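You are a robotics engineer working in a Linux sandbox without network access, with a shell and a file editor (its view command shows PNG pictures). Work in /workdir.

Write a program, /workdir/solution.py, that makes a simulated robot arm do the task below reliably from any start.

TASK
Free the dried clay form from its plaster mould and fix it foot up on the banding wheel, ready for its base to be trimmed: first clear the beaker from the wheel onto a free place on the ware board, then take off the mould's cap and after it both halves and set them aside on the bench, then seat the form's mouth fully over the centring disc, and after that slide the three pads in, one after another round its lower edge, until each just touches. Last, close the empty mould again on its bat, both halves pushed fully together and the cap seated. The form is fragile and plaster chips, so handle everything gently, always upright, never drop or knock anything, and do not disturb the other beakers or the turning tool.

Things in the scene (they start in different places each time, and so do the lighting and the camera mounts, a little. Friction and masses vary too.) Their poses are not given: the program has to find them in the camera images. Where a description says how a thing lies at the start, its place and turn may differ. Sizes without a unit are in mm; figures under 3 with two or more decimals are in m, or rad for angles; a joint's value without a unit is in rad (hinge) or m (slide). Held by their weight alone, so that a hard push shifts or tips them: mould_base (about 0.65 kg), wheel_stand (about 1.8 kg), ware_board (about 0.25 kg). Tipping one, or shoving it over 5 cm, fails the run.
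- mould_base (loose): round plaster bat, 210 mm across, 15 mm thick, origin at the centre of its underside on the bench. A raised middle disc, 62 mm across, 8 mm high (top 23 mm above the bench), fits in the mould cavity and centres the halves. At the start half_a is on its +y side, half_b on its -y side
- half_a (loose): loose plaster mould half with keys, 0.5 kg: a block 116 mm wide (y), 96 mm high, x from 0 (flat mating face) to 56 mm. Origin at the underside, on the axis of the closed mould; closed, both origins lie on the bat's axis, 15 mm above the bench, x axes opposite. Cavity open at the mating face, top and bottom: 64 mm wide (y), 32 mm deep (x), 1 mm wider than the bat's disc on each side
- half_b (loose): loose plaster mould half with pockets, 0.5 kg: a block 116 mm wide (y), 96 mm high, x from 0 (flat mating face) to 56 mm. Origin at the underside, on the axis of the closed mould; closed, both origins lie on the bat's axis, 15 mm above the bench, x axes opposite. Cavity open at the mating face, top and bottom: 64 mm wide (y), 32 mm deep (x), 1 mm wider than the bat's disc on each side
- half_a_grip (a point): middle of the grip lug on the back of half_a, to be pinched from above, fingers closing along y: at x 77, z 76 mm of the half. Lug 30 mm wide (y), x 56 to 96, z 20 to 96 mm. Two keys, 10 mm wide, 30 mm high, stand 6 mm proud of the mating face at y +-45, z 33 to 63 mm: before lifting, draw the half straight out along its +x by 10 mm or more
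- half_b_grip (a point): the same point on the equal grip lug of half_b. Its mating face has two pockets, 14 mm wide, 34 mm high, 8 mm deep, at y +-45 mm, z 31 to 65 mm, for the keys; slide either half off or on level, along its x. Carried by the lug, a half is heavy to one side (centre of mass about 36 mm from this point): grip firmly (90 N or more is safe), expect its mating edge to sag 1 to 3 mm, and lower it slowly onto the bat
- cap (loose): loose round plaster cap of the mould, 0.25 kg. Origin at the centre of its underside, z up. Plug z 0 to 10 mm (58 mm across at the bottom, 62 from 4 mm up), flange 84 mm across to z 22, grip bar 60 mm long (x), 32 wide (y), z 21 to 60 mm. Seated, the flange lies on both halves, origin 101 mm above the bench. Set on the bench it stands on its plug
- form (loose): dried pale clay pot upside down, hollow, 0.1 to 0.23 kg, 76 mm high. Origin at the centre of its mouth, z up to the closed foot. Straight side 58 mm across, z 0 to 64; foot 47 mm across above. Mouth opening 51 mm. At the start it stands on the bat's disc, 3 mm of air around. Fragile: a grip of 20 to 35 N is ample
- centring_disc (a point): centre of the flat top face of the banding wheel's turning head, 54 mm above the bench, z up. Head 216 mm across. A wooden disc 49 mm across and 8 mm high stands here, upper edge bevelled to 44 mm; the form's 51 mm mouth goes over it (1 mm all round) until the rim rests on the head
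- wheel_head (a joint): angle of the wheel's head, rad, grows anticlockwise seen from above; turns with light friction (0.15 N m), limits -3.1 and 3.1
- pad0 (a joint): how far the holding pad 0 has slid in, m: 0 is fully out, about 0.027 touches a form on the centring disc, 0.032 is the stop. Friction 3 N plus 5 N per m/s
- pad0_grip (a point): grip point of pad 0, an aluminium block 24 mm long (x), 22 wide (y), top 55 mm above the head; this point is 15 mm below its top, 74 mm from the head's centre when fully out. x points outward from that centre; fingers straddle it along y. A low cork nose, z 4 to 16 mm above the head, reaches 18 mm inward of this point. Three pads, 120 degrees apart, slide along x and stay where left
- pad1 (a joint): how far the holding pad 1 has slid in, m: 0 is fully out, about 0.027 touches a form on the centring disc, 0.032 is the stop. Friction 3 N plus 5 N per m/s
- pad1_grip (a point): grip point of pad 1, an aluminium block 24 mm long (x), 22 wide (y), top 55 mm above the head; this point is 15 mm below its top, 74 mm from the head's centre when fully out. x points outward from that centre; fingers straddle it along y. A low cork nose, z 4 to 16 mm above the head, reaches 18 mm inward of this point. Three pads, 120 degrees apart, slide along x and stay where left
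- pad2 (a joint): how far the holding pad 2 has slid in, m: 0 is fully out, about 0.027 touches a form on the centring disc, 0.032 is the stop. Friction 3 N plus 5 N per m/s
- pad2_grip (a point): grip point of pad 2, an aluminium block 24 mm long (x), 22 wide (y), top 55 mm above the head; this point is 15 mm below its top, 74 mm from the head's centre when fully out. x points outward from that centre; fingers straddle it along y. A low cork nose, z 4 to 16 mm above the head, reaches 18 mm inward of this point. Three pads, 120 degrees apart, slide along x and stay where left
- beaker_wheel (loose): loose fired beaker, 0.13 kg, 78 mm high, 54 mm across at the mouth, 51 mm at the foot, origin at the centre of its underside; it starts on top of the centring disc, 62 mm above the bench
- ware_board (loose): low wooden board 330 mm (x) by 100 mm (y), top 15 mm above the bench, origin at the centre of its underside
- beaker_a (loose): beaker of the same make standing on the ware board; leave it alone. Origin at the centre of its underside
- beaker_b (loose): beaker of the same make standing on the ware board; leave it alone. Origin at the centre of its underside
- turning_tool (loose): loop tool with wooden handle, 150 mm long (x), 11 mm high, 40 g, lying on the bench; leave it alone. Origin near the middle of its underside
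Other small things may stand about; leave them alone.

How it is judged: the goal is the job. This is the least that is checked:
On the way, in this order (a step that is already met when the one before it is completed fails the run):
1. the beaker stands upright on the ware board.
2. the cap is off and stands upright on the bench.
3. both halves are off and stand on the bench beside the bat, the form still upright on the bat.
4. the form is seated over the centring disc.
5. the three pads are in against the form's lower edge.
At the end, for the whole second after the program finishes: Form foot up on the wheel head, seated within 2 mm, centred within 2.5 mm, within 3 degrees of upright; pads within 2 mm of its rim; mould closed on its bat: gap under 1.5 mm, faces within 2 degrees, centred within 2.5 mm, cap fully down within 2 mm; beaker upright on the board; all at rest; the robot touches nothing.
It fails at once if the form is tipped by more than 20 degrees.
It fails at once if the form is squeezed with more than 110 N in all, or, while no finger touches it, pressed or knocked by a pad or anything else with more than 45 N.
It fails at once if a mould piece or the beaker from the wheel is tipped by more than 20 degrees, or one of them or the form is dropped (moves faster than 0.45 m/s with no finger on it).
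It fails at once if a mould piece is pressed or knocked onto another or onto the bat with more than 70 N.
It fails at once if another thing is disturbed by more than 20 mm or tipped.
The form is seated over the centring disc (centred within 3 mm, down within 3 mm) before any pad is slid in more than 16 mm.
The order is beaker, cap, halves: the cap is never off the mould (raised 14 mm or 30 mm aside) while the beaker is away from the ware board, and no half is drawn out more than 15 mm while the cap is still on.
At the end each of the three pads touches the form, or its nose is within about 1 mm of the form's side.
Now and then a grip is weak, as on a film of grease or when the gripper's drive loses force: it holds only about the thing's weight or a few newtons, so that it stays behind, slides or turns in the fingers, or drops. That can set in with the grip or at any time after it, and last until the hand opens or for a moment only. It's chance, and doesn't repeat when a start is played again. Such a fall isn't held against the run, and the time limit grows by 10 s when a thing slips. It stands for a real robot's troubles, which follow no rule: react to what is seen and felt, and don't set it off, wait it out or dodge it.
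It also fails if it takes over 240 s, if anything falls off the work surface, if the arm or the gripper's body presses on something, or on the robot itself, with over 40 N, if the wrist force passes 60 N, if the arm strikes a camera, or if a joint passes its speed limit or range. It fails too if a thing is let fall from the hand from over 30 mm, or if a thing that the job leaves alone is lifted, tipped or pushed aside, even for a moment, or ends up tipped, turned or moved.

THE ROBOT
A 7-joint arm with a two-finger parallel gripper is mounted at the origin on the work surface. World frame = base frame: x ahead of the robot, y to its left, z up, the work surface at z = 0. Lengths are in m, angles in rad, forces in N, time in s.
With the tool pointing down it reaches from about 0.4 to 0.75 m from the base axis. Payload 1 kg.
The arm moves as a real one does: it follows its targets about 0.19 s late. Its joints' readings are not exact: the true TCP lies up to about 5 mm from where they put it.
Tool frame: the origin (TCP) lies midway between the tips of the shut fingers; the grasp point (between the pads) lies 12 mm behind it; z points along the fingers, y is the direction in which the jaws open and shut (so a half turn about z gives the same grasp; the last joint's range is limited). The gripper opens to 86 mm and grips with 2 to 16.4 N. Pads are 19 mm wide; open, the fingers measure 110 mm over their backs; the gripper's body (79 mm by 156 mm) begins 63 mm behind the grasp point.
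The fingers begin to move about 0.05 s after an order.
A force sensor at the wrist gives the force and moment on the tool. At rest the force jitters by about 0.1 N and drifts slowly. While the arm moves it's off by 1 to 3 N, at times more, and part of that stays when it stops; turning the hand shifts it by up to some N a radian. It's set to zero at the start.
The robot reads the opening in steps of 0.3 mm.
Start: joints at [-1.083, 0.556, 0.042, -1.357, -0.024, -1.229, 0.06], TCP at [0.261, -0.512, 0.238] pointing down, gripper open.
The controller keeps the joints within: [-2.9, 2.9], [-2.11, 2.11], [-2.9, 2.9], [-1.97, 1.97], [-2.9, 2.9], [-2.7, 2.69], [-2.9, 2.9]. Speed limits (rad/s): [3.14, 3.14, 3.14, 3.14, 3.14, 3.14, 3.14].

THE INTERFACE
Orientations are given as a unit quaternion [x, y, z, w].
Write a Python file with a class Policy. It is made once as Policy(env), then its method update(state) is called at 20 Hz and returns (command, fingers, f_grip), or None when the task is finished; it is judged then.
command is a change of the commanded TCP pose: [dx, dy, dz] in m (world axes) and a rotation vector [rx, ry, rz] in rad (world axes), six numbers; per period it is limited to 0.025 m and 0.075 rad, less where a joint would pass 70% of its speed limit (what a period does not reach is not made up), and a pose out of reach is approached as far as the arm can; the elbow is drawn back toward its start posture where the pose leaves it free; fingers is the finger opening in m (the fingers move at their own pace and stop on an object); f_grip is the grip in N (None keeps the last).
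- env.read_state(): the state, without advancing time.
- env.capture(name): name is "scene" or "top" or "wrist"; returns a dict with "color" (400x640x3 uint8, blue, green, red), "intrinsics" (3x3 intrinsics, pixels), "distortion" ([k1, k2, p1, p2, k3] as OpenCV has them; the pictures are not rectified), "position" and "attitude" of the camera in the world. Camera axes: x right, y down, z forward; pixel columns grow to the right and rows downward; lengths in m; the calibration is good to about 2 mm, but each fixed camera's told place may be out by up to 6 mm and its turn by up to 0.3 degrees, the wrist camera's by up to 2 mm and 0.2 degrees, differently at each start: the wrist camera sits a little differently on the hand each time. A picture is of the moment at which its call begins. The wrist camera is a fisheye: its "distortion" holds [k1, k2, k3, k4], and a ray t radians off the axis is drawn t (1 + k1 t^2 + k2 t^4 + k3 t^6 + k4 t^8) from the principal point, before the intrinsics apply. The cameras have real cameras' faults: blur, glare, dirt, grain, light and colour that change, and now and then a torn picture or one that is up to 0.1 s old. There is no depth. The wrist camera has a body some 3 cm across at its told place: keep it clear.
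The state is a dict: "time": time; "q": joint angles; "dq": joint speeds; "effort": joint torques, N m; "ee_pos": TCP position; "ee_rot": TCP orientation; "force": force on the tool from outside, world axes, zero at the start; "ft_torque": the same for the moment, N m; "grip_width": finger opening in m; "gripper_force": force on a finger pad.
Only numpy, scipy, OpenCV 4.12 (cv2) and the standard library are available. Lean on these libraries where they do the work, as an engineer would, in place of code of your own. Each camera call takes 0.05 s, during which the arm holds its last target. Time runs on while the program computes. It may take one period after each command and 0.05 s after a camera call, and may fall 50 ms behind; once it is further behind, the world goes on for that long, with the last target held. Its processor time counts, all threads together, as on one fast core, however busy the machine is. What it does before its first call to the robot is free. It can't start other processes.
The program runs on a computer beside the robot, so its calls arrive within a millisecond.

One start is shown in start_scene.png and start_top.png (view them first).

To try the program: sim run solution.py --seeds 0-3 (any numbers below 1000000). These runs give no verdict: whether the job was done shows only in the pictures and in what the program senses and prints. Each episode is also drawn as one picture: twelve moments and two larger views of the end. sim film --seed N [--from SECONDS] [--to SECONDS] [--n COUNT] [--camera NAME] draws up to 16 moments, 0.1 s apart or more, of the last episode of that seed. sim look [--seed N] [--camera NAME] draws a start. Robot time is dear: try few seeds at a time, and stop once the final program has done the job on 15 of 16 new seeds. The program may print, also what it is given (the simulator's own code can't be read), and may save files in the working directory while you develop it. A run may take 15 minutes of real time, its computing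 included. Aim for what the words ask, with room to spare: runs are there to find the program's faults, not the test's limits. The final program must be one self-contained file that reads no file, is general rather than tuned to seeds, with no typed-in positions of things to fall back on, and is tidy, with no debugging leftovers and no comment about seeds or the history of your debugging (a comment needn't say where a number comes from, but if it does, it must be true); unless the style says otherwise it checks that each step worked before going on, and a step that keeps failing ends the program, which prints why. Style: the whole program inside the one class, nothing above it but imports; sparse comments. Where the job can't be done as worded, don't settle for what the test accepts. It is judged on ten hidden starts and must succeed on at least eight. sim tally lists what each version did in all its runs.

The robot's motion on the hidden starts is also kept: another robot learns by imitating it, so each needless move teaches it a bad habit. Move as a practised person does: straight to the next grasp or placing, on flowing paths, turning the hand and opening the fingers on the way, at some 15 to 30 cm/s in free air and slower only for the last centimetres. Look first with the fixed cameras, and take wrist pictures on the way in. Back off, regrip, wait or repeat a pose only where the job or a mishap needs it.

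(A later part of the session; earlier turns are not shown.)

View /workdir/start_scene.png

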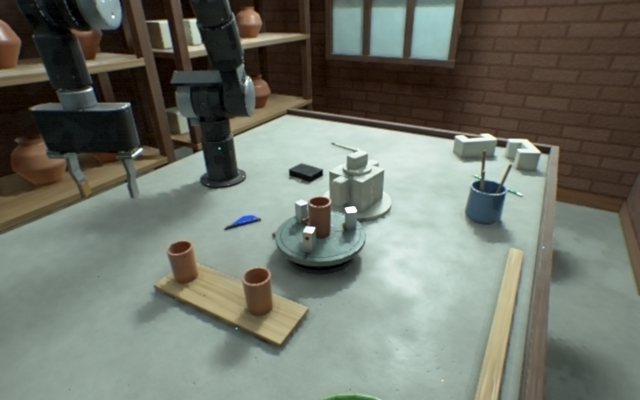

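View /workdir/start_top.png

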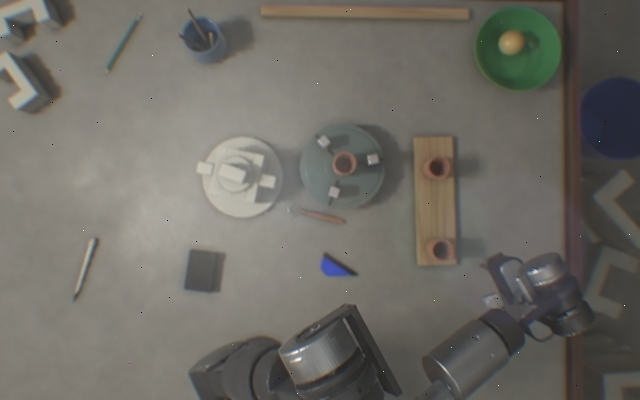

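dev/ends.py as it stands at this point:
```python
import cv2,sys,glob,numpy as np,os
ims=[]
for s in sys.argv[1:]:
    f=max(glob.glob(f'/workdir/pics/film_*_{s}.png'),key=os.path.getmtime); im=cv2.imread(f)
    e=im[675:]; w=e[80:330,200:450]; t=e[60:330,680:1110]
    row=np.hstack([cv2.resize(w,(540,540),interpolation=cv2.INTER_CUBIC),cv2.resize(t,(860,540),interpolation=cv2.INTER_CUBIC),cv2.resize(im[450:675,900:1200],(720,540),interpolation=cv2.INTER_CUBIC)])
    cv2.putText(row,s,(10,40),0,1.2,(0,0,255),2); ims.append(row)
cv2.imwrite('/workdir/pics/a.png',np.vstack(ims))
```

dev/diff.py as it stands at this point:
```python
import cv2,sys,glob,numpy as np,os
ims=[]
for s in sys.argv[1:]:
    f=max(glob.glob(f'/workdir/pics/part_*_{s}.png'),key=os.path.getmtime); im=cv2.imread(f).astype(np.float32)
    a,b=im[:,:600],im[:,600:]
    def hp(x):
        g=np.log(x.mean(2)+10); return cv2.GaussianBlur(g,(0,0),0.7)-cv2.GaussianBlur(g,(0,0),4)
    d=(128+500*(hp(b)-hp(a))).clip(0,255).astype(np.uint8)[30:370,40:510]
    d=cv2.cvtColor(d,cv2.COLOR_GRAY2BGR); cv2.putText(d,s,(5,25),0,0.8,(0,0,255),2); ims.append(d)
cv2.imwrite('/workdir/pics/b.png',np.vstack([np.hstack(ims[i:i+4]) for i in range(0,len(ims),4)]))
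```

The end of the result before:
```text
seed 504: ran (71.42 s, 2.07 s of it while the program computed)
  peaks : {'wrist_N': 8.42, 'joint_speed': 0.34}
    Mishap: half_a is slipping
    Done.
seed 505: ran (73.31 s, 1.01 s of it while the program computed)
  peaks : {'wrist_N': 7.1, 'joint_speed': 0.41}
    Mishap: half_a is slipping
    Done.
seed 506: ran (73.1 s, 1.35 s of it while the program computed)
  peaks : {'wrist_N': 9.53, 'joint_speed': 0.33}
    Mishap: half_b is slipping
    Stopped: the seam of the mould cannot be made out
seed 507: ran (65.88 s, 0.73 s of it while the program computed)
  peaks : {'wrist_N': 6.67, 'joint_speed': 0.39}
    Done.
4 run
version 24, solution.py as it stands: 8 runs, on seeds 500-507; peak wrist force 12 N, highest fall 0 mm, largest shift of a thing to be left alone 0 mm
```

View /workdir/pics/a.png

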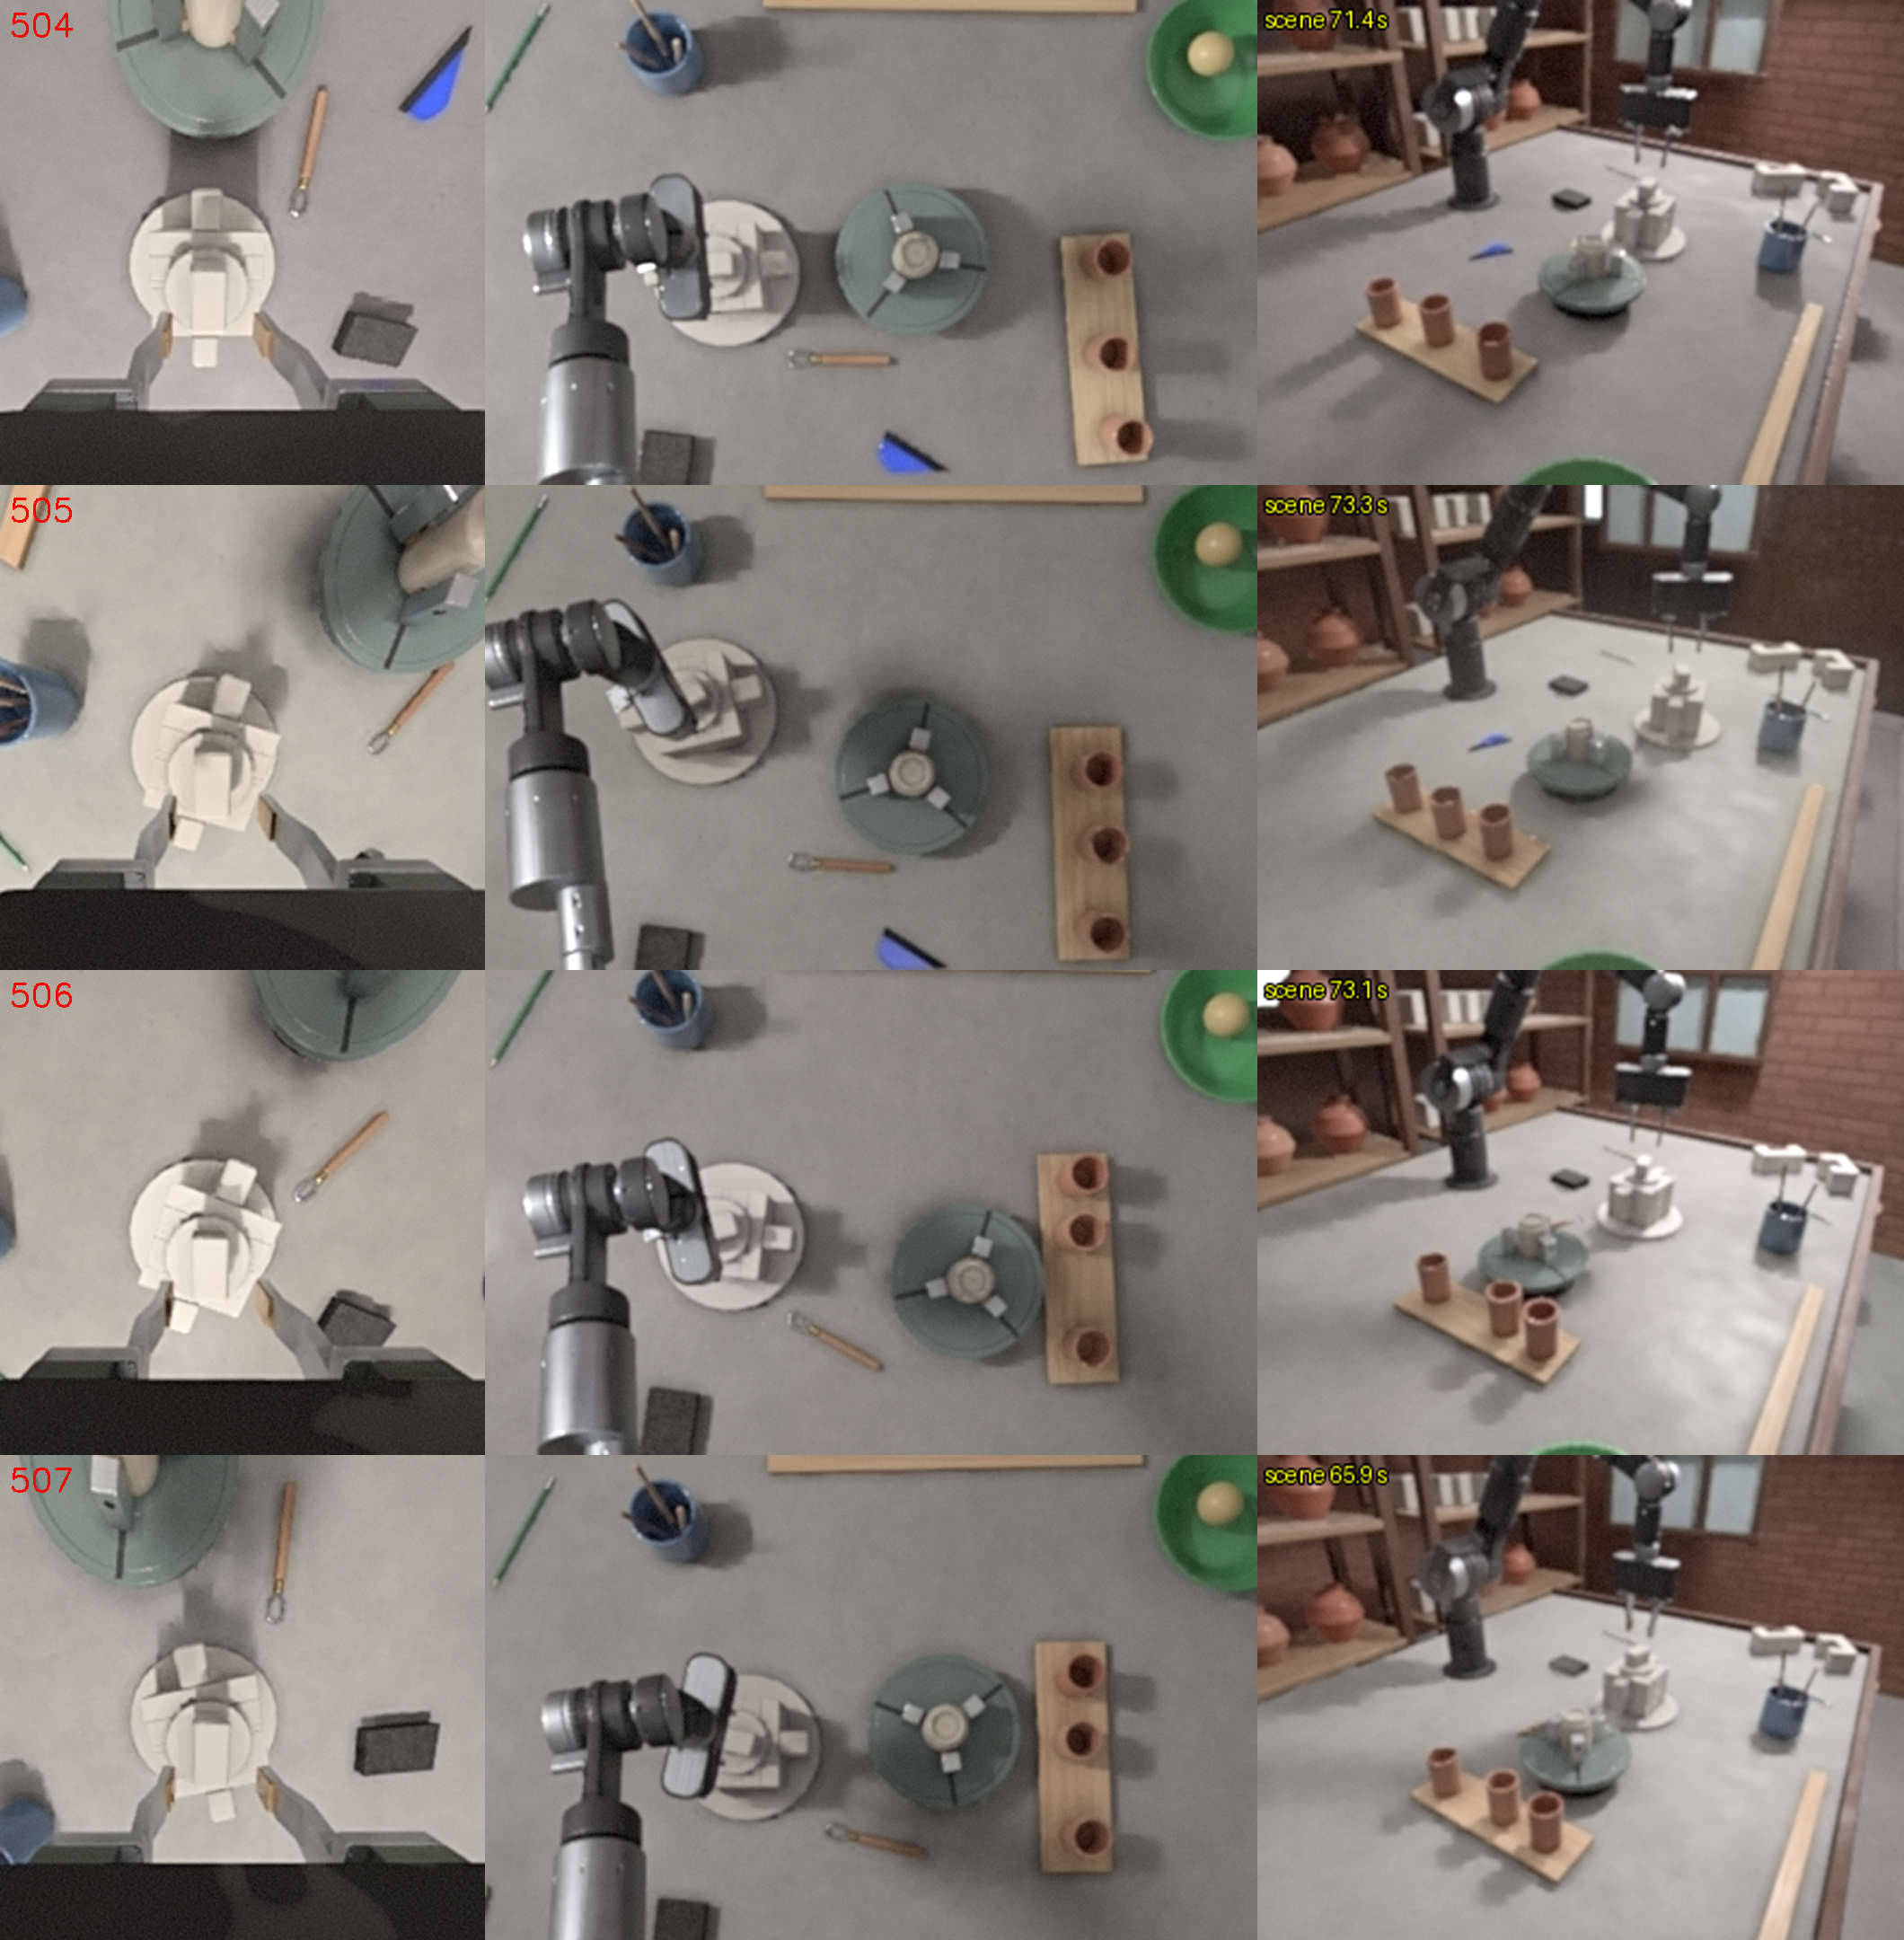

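```bash
cd /workdir && sim film --seed 506 --n 4 --from 63.5 --to 73.1 --camera wrist; cat dev/hook.py
```

```text
picture: /workdir/pics/part_26_506.png


import pickle as _pk, time as _time, traceback as _tb
_Base = Policy
class Policy(_Base):
    _quiet=False; _ms=None; _closing=False; _done=()
    def __init__(s, env):
        super().__init__(env); s._buf=[]; s._n=0; s._id=None; s._k=0; s._f=None; s._inj=None; s._holds=0; s._last=None
    def _snap(s): return {n:(t.model.shape,t.pos.copy(),t.rot.copy(),t.base) for n,t in s.things.items()}
    def _note(s,*a): s._buf.append(('ev',(s.state['time'],)+a))
    def _flush(s):
        if s._id is None: return
        if s._f is None or s._f.tell()>5e7: s._f=open('/workdir/data/run_%d.pkl.%02d'%(s._id,s._k),'wb'); s._k+=1
        for b in s._buf: _pk.dump(b,s._f)
        s._f.flush(); s._buf=[]
    def make_view(s, shot, state):
        if s._id is None and len(shot['distortion'])==5: s._id=int(abs(shot['position'][0])*1e7); print('ID',s._id)
        s._buf.append(('pic',dict(shot=dict(shot),st=state,things=s._snap(),mount=s.mount.copy(),held=s.held and s.held.name,rel=s.held and (s.held.pos.copy(),s.held.rot.copy())))); s._n+=1
        return super().make_view(shot,state)
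    def fit(s,view,group,others,cov,span=0.0):
        f=super().fit(view,group,others,cov,span)
        n=[k for k,t in s.things.items() if t is group[0]]
        if n and not s._quiet: s._note('fit',s._n-1,n[0],((group[0].pos+f.change[:3])*1e3).round(1).tolist(),round(float(np.degrees(s.heading(group[0].rot)+f.change[5])),1),(f.change*[1e3,1e3,1e3,57.3,57.3,57.3]).round(1).tolist(),round(float(f.share),2),f.count)
        return f
    def slip_in_view(s,view):
        s._quiet=True; r=super().slip_in_view(view); s._quiet=False
        t=s.things[s.held.name]; ch=np.r_[r[0].pos-t.pos,Rotation.from_matrix(r[0].rot@t.rot.T).as_rotvec()]
        B=np.kron(np.eye(2),view.hand.rot).T; k=np.array([1e3]*3+[57.3]*3)
        s._note('hold',s._n-1,s.held.name,(B@ch*k).round(1).tolist(),round(float(r[1]),2),'still',round(float(r[2]),2))
        return r
    def find(s,name):
        r=super().find(name); t=s.things[name]; print('  find',name,r,'t=%.1f'%s.now(),(t.pos*1e3).round(1),np.degrees(Rotation.from_matrix(t.rot).as_rotvec()).round(1)); return r
    def push(s,*a,**k):
        r=yield from super().push(*a,**k); s._note('push',s.held and s.held.name,round(r[0]*1e3,1),bool(r[1])); return r
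    def _m(s,tag):
        a,b,bat=s.things['half_a'],s.things['half_b'],s.things['bat']
        s._note(tag,round((a.pos-b.pos)@a.rot[:,0]*1e3,1),round(np.linalg.norm(((a.pos+b.pos)/2-bat.pos)[:2])*1e3,1),round(np.degrees(abs(s.wrap(s.heading(a.rot)-s.heading(b.rot)-np.pi))),1),round((a.pos-b.pos)@a.rot[:,1]*1e3,1))
    def mould_fault(s,d):
        r=super().mould_fault(d); s._m('mould'); return r
    def fit_halves(s,v,d):
        r=super().fit_halves(v,d); s._m('seam' if r else 'noseam'); return r
    def slide_pad(s,name,yaw):
        s._closing=True; yield from super().slide_pad(name,yaw); s._note('pad',name,'edge' if abs(np.cos(yaw-s.heading(s.things[name].rot)))>.7 else 'back')
    def _inject(s,st):
        # INJECT: {'name phase': (delay, duration, kind)}, once each; phase 1 = opening, 2 = closing
        if s.held is not None and s.held is not s._last:
            s._last=s.held; key=s.held.name+('2' if s._closing else '1')
            if key in INJECT and key not in s._done:
                s._done+=(key,)
                d,T,kind=INJECT[key]; s._inj=(st['time']+d,st['time']+d+T,kind,s.held.width,st['ee_pos'][2]); print('  inject',key,INJECT[key],'t=%.1f'%st['time'])
        if s._inj and s.opening>0: s._inj=None
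        if s._inj and st['time']>=s._inj[0]:
            if st['time']<s._inj[1]: return s._inj
            if st['time']<s._inj[1]+.2: return (0,0,'mask')
    def update(s, st):
        t=_time.process_time(); true=st; n0=s._n
        inj=s._inject(st) if INJECT and s.history else None
        if inj: st=dict(st,gripper_force=16.4)
        try: r=super().update(st)
        except Exception: print(_tb.format_exc()); r=None
        if r is not None and inj and s.opening==0:
            if inj[2]=='weak': r=(r[0],0,2)
            if inj[2]=='open': r=(r[0],inj[3]+.0012,2)
            if inj[2]=='tick' and s._n>n0: r=(r[0],inj[3]+.0006,2); s._inj=(0,st['time'],'x'); print('  tick',st['time'])
        g=s.steps; names=[]
        while g is not None and hasattr(g,'gi_code'):
            names.append(g.gi_code.co_name); g=g.gi_yieldfrom
        s._buf.append(('log',dict(true,sent=s.sent.copy(),open=s.opening,where='/'.join(dict.fromkeys(n for n in names[1:] if n not in('tick','transfer'))),cpu=_time.process_time()-t,held=s.held and s.held.name)))
        if r is None:
            for n in ('wrist','top','scene'): s.picture(n)
        s._flush()
        return r
```

View /workdir/pics/part_26_506.png

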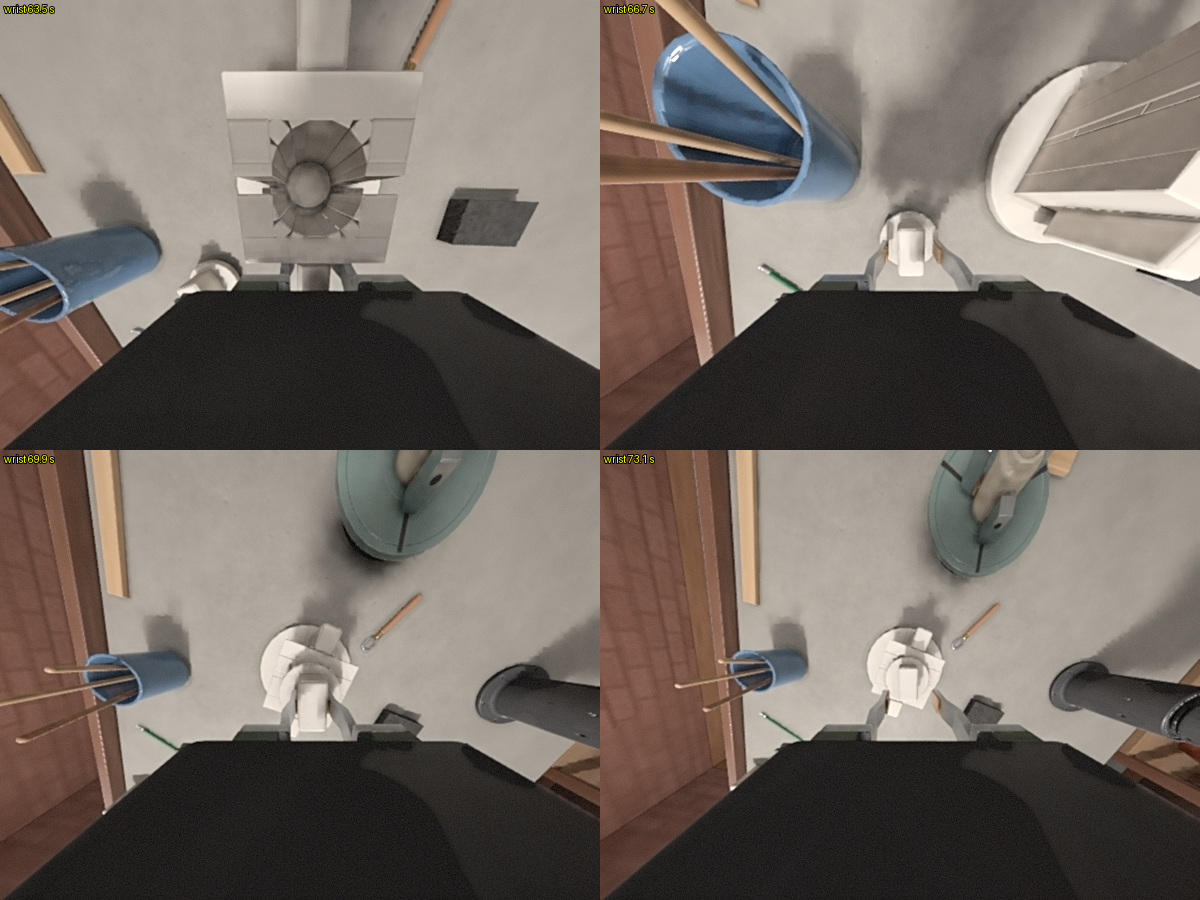

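```bash
cd /workdir && sim run solution.py --seeds 508-511 | grep -v "printed:\|drawn" | sed 's/(forces smoothed.*limit)//' && python3 dev/ends.py 508 509 510 511; sim tally | tail -1
```

View /workdir/pics/a.png

```text
seed 508: ran (73.28 s, 0.82 s of it while the program computed)
  peaks : {'wrist_N': 7.15, 'joint_speed': 0.37}
    Mishap: half_a is slipping
    Done.
seed 509: ran (67.38 s, 0.78 s of it while the program computed)
  peaks : {'wrist_N': 6.77, 'joint_speed': 0.38}
    Done.
seed 510: ran (71.58 s, 0.82 s of it while the program computed)
  peaks : {'wrist_N': 7.14, 'joint_speed': 0.42}
    Mishap: half_a is slipping
    Done.
seed 511: ran (74.27 s, 0.92 s of it while the program computed)
  peaks : {'wrist_N': 7.13, 'joint_speed': 0.39}
    Mishap: half_b is slipping
    Done.
4 run
version 24, solution.py as it stands: 12 runs, on seeds 500-511; peak wrist force 12 N, highest fall 0 mm, largest shift of a thing to be left alone 0 mm
```

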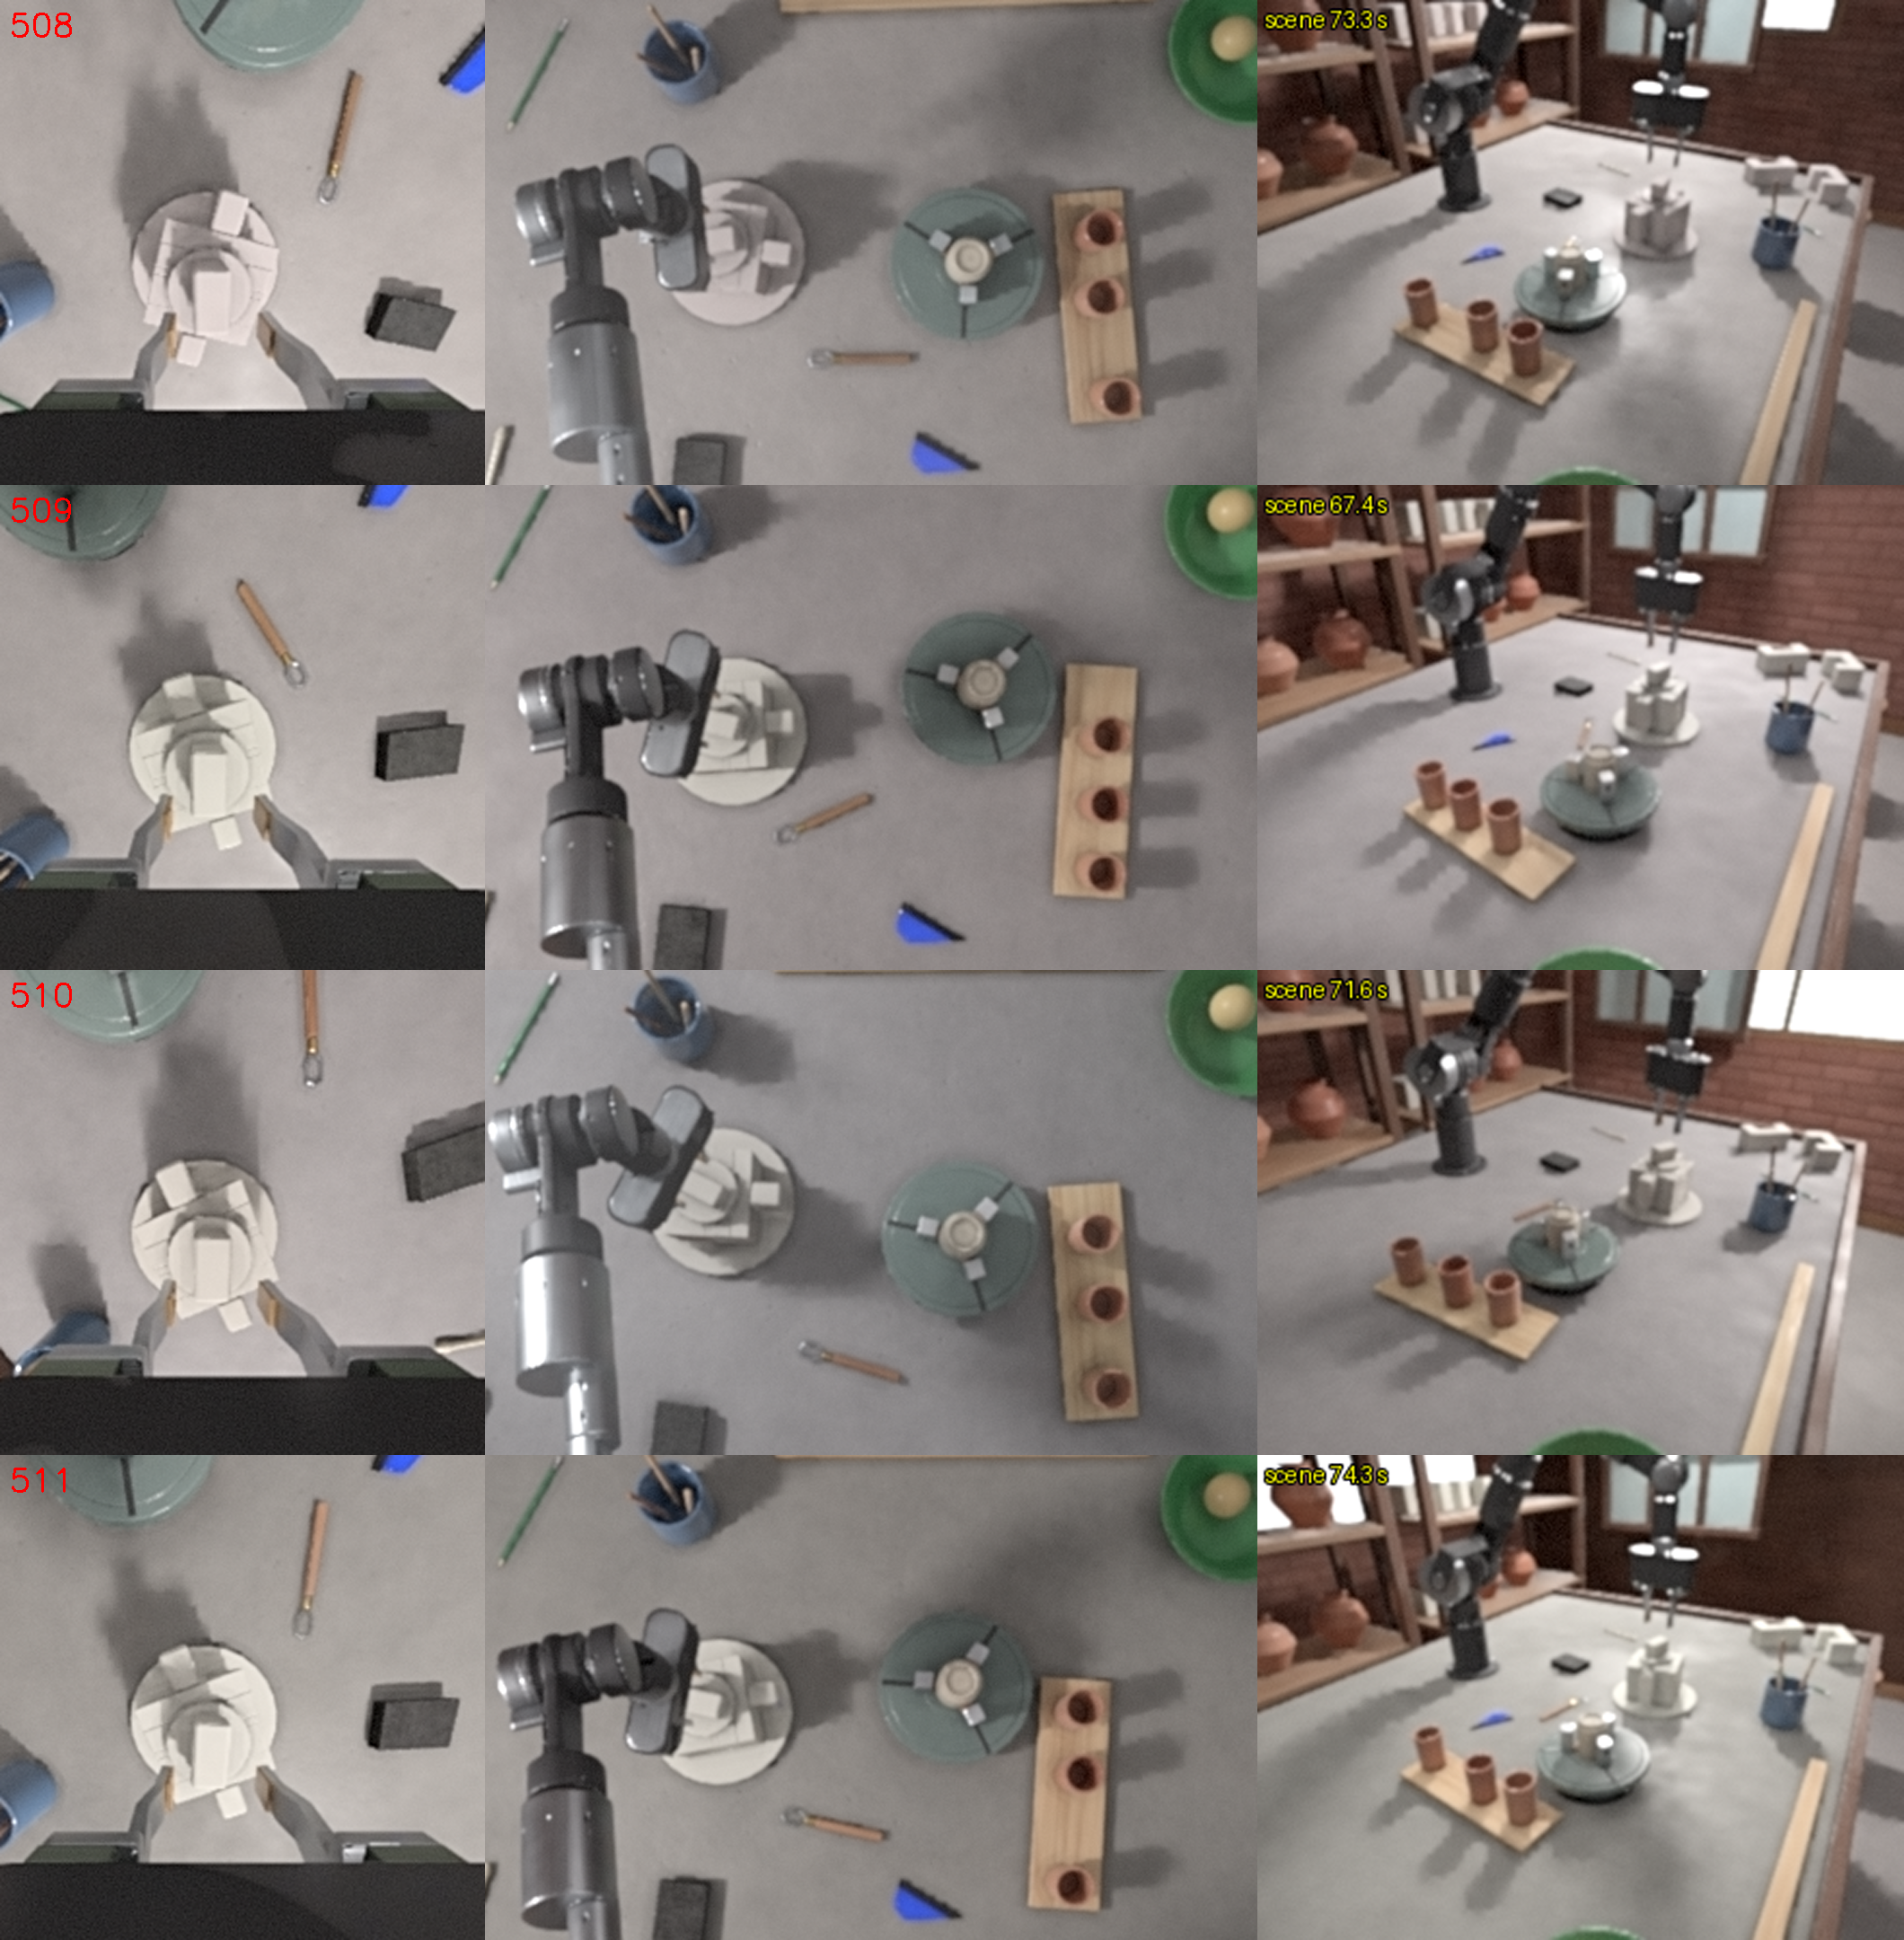

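```bash
cd /workdir && sim run solution.py --seeds 512-515 | grep -v "printed:\|drawn" | sed 's/(forces smoothed.*limit)//' && python3 dev/ends.py 512 513 514 515; sim tally | tail -1
```

View /workdir/pics/a.png

```text
seed 512: ran (65.23 s, 0.73 s of it while the program computed)
  peaks : {'wrist_N': 7.1, 'joint_speed': 0.46}
    Done.
seed 513: ran (65.87 s, 0.77 s of it while the program computed)
  peaks : {'wrist_N': 7.78, 'joint_speed': 0.42}
    Done.
seed 514: ran (67.25 s, 0.75 s of it while the program computed)
  peaks : {'wrist_N': 6.71, 'joint_speed': 0.37}
    Done.
seed 515: ran (76.97 s, 0.87 s of it while the program computed)
  peaks : {'wrist_N': 7.0, 'joint_speed': 0.34}
    Mishap: half_b is slipping
    Mishap: the halves are 2.5 mm apart
    Done.
4 run
version 24, solution.py as it stands: 16 runs, on seeds 500-515; peak wrist force 12 N, highest fall 0 mm, largest shift of a thing to be left alone 0 mm
```

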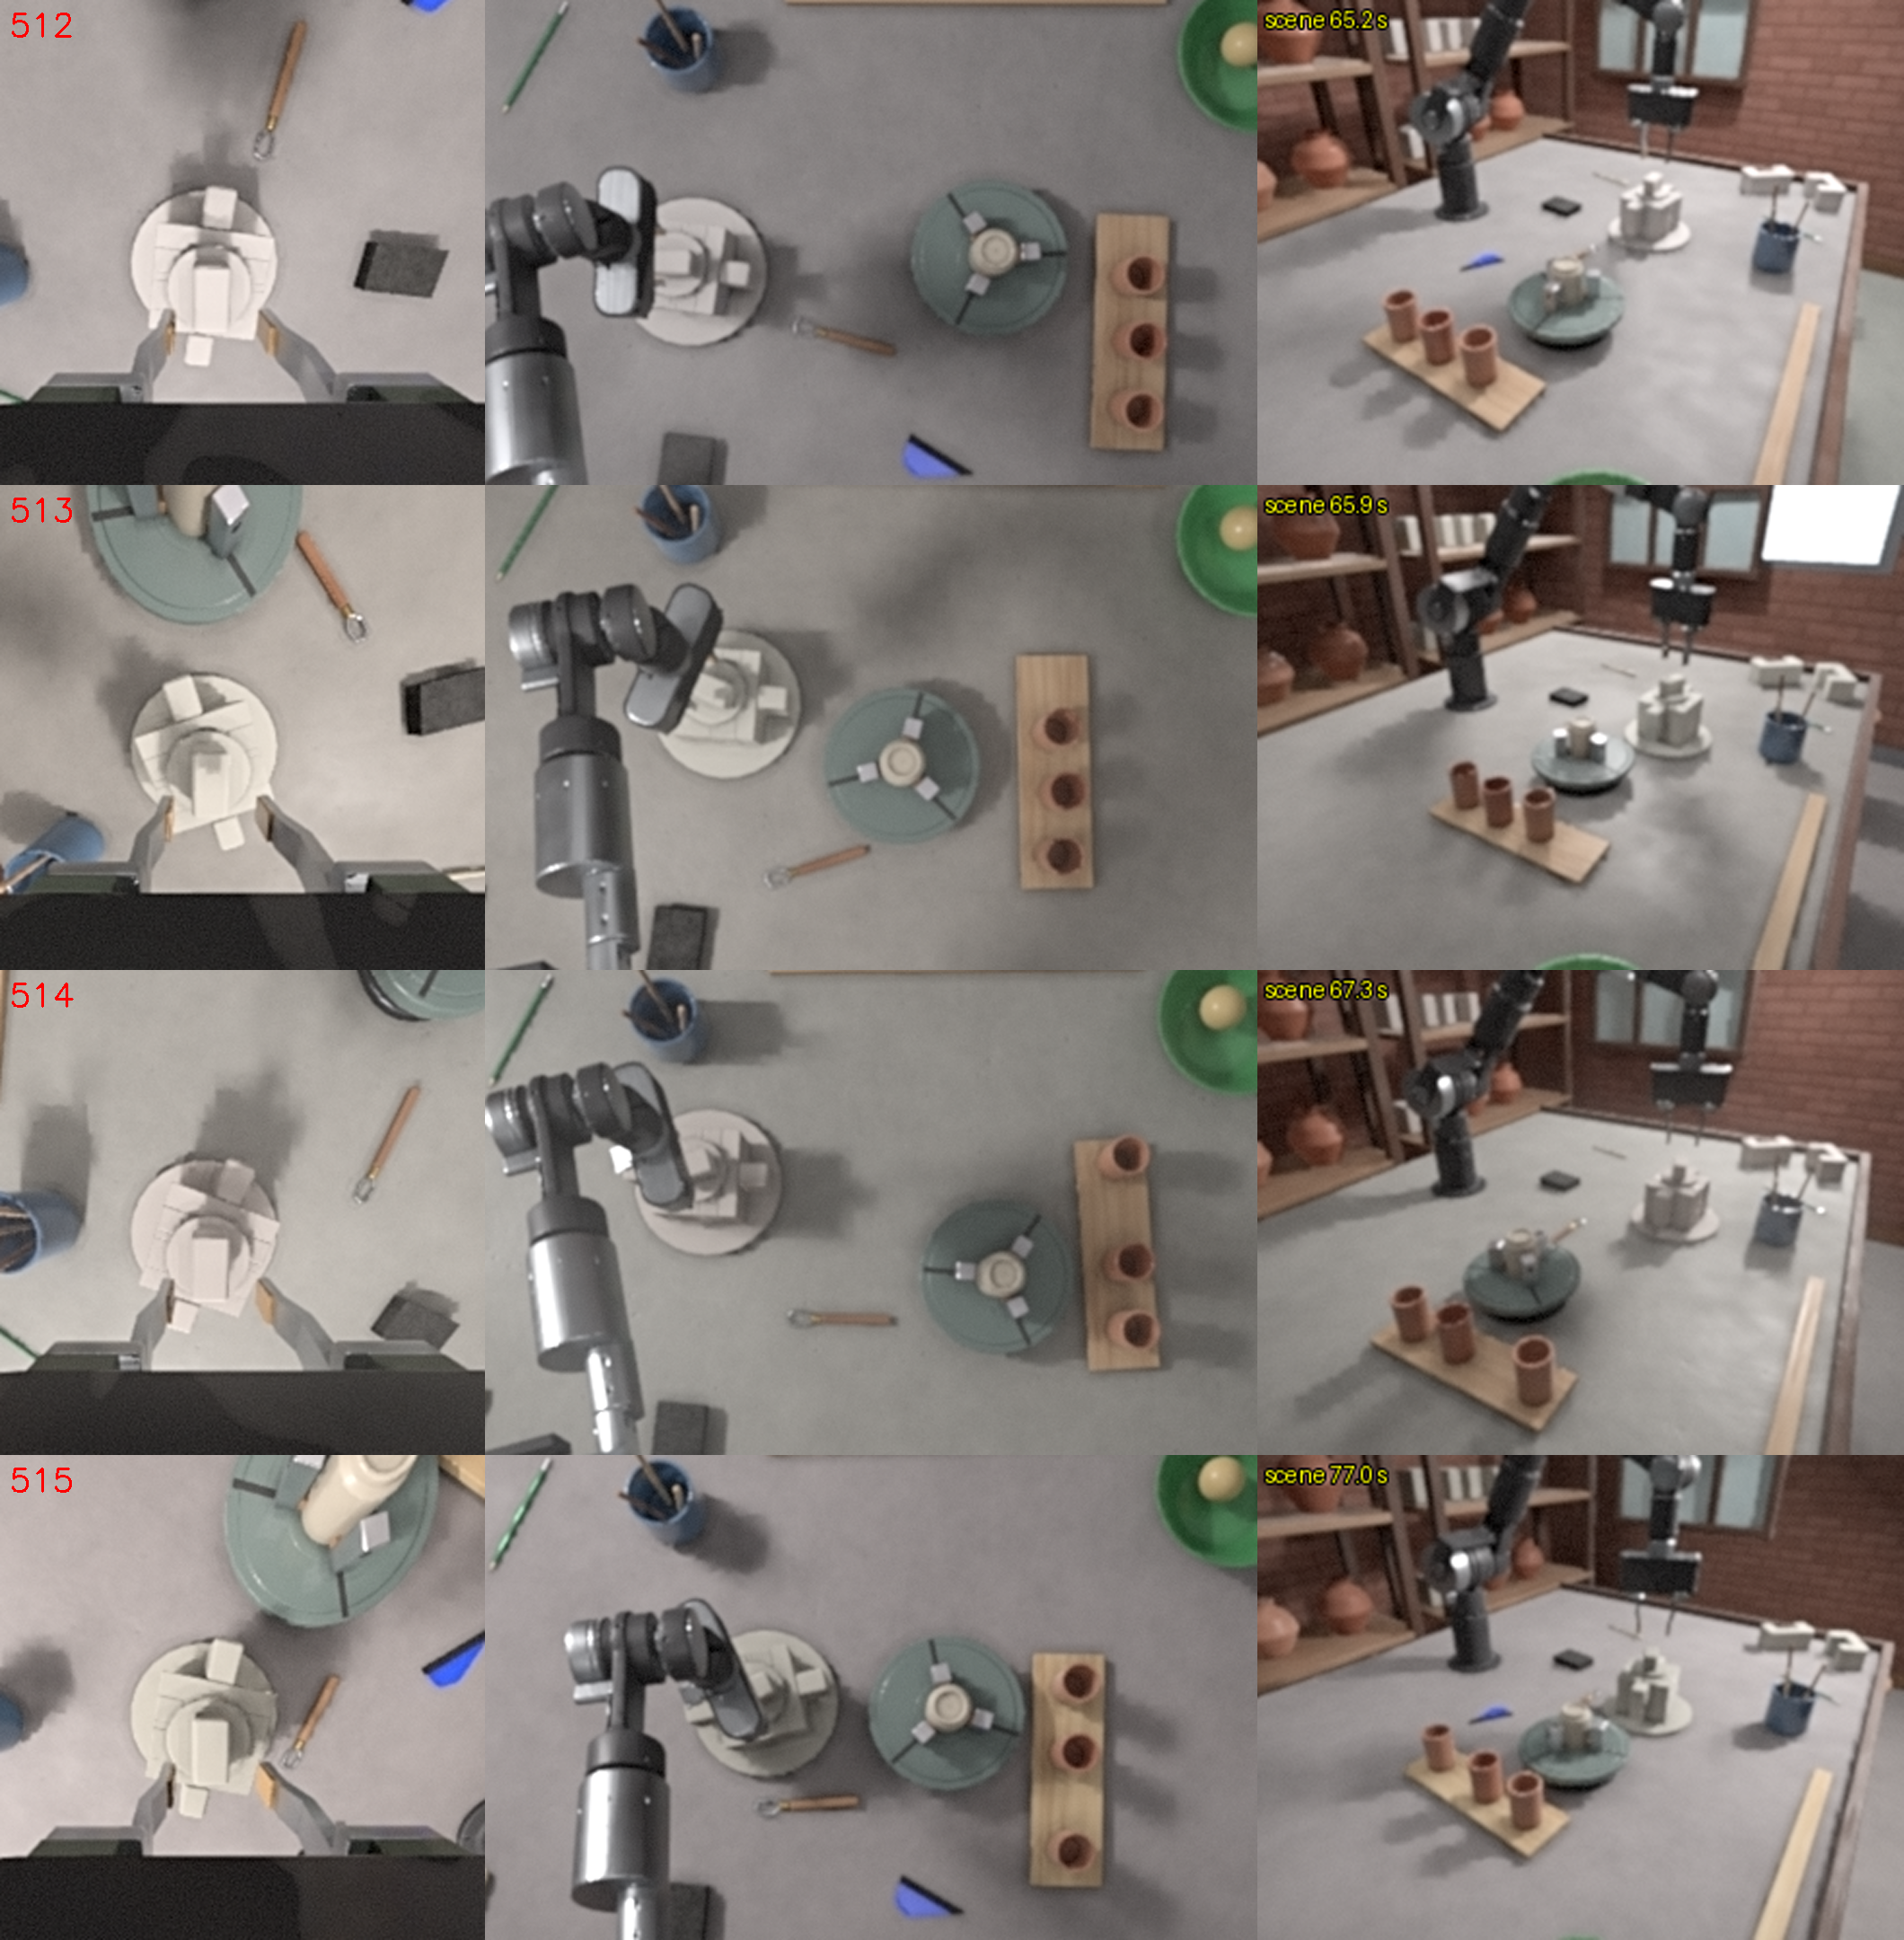

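```bash
cd /workdir && for s in 503 504 505 508 510; do sim film --seed $s --n 8 --from 16.2 --to 19.0 --camera wrist >/dev/null; done; python3 - <<'E'
import cv2,glob,os,numpy as np
rows=[]
for s in (503,504,505,508,510):
    im=cv2.imread(max(glob.glob(f'pics/part_*_{s}.png'),key=os.path.getmtime)); 
    h,w=im.shape[:2]; print(im.shape)
    nx=4 if w//4*3//4*2==h or h==450 else 3; tw=w//nx; th=tw*3//4
    t=[im[r*th:(r+1)*th,c*tw:(c+1)*tw] for r in range(h//th) for c in range(nx)][:8]
    row=np.hstack([cv2.resize(x[int(th*.1):int(th*.7),int(tw*.3):int(tw*.72)],(240,257),interpolation=cv2.INTER_CUBIC) for x in t]); cv2.putText(row,str(s),(5,25),0,.8,(0,0,255),2); rows.append(row)
cv2.imwrite('pics/b.png',np.vstack(rows))
E
```

View /workdir/pics/b.png

```text
(900, 1200, 3)
(900, 1200, 3)
(900, 1200, 3)
(900, 1200, 3)
(900, 1200, 3)
```

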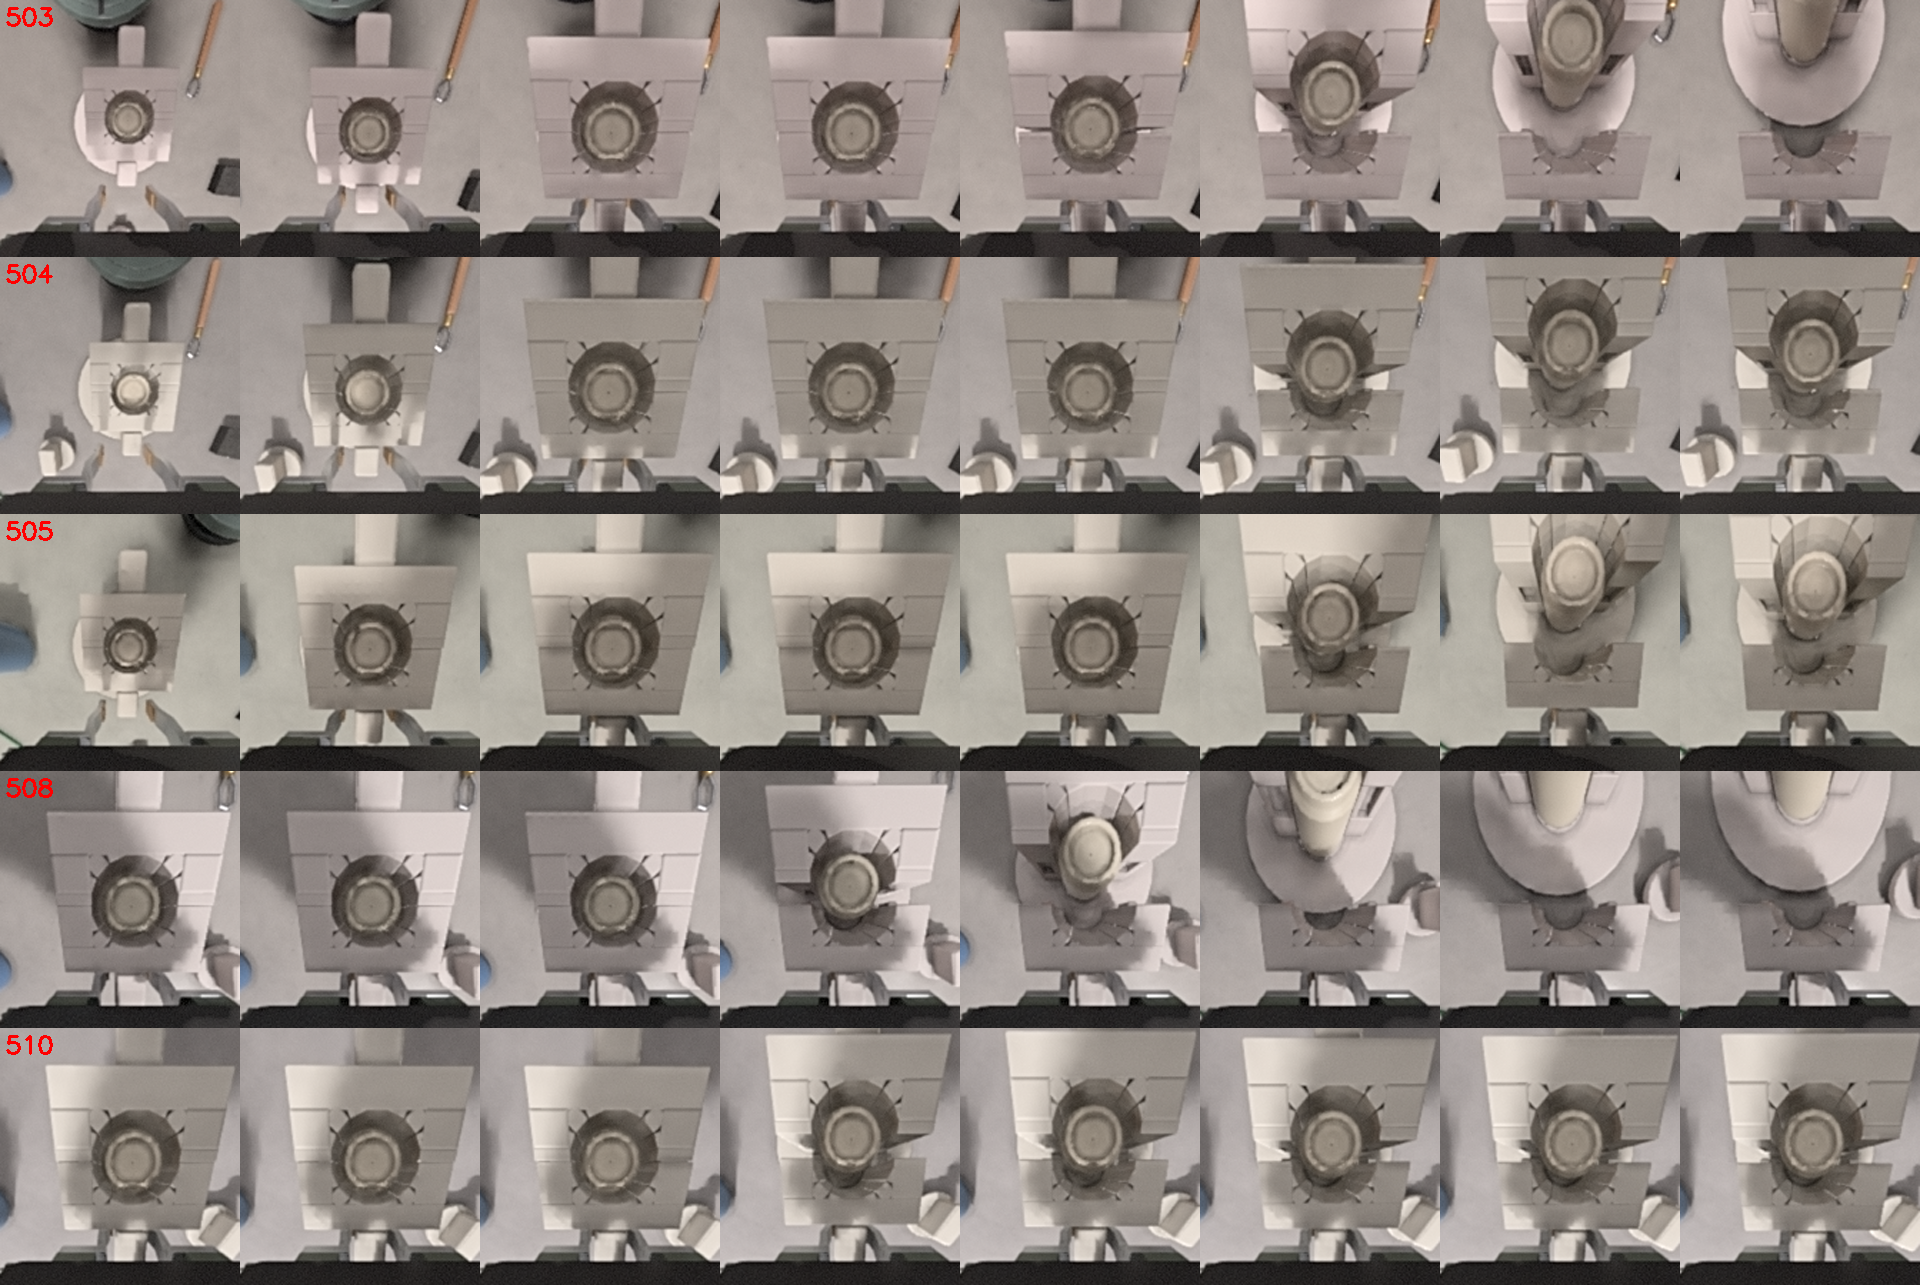

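```bash
cd /workdir && md5sum solution.py && python3 -c "
import ast;t=ast.parse(open('solution.py').read());print([type(n).__name__ for n in t.body])" && grep -n -i "seed\|debug\|open(\|pickle" solution.py; awk 'length>110' solution.py | wc -l; sim tally | tail -4
```

```text
35256bd960c302187acc7817b0a36e34  solution.py
['ImportFrom', 'ImportFrom', 'ImportFrom', 'Import', 'Import', 'ImportFrom', 'ImportFrom', 'ClassDef']
0
version 21, solution.py: 16 runs, on seeds 400-415; peak wrist force 8 N, highest fall 0 mm, largest shift of a thing to be left alone 3 mm
version 22, dev/dbg.py: 1 runs, on seeds 401; peak wrist force 8 N, highest fall 0 mm, largest shift of a thing to be left alone 0 mm
version 23, dev/dbg.py: 2 runs, on seeds 405,415; peak wrist force 7 N, highest fall 0 mm, largest shift of a thing to be left alone 0 mm
version 24, solution.py as it stands: 16 runs, on seeds 500-515; peak wrist force 12 N, highest fall 0 mm, largest shift of a thing to be left alone 0 mm
```

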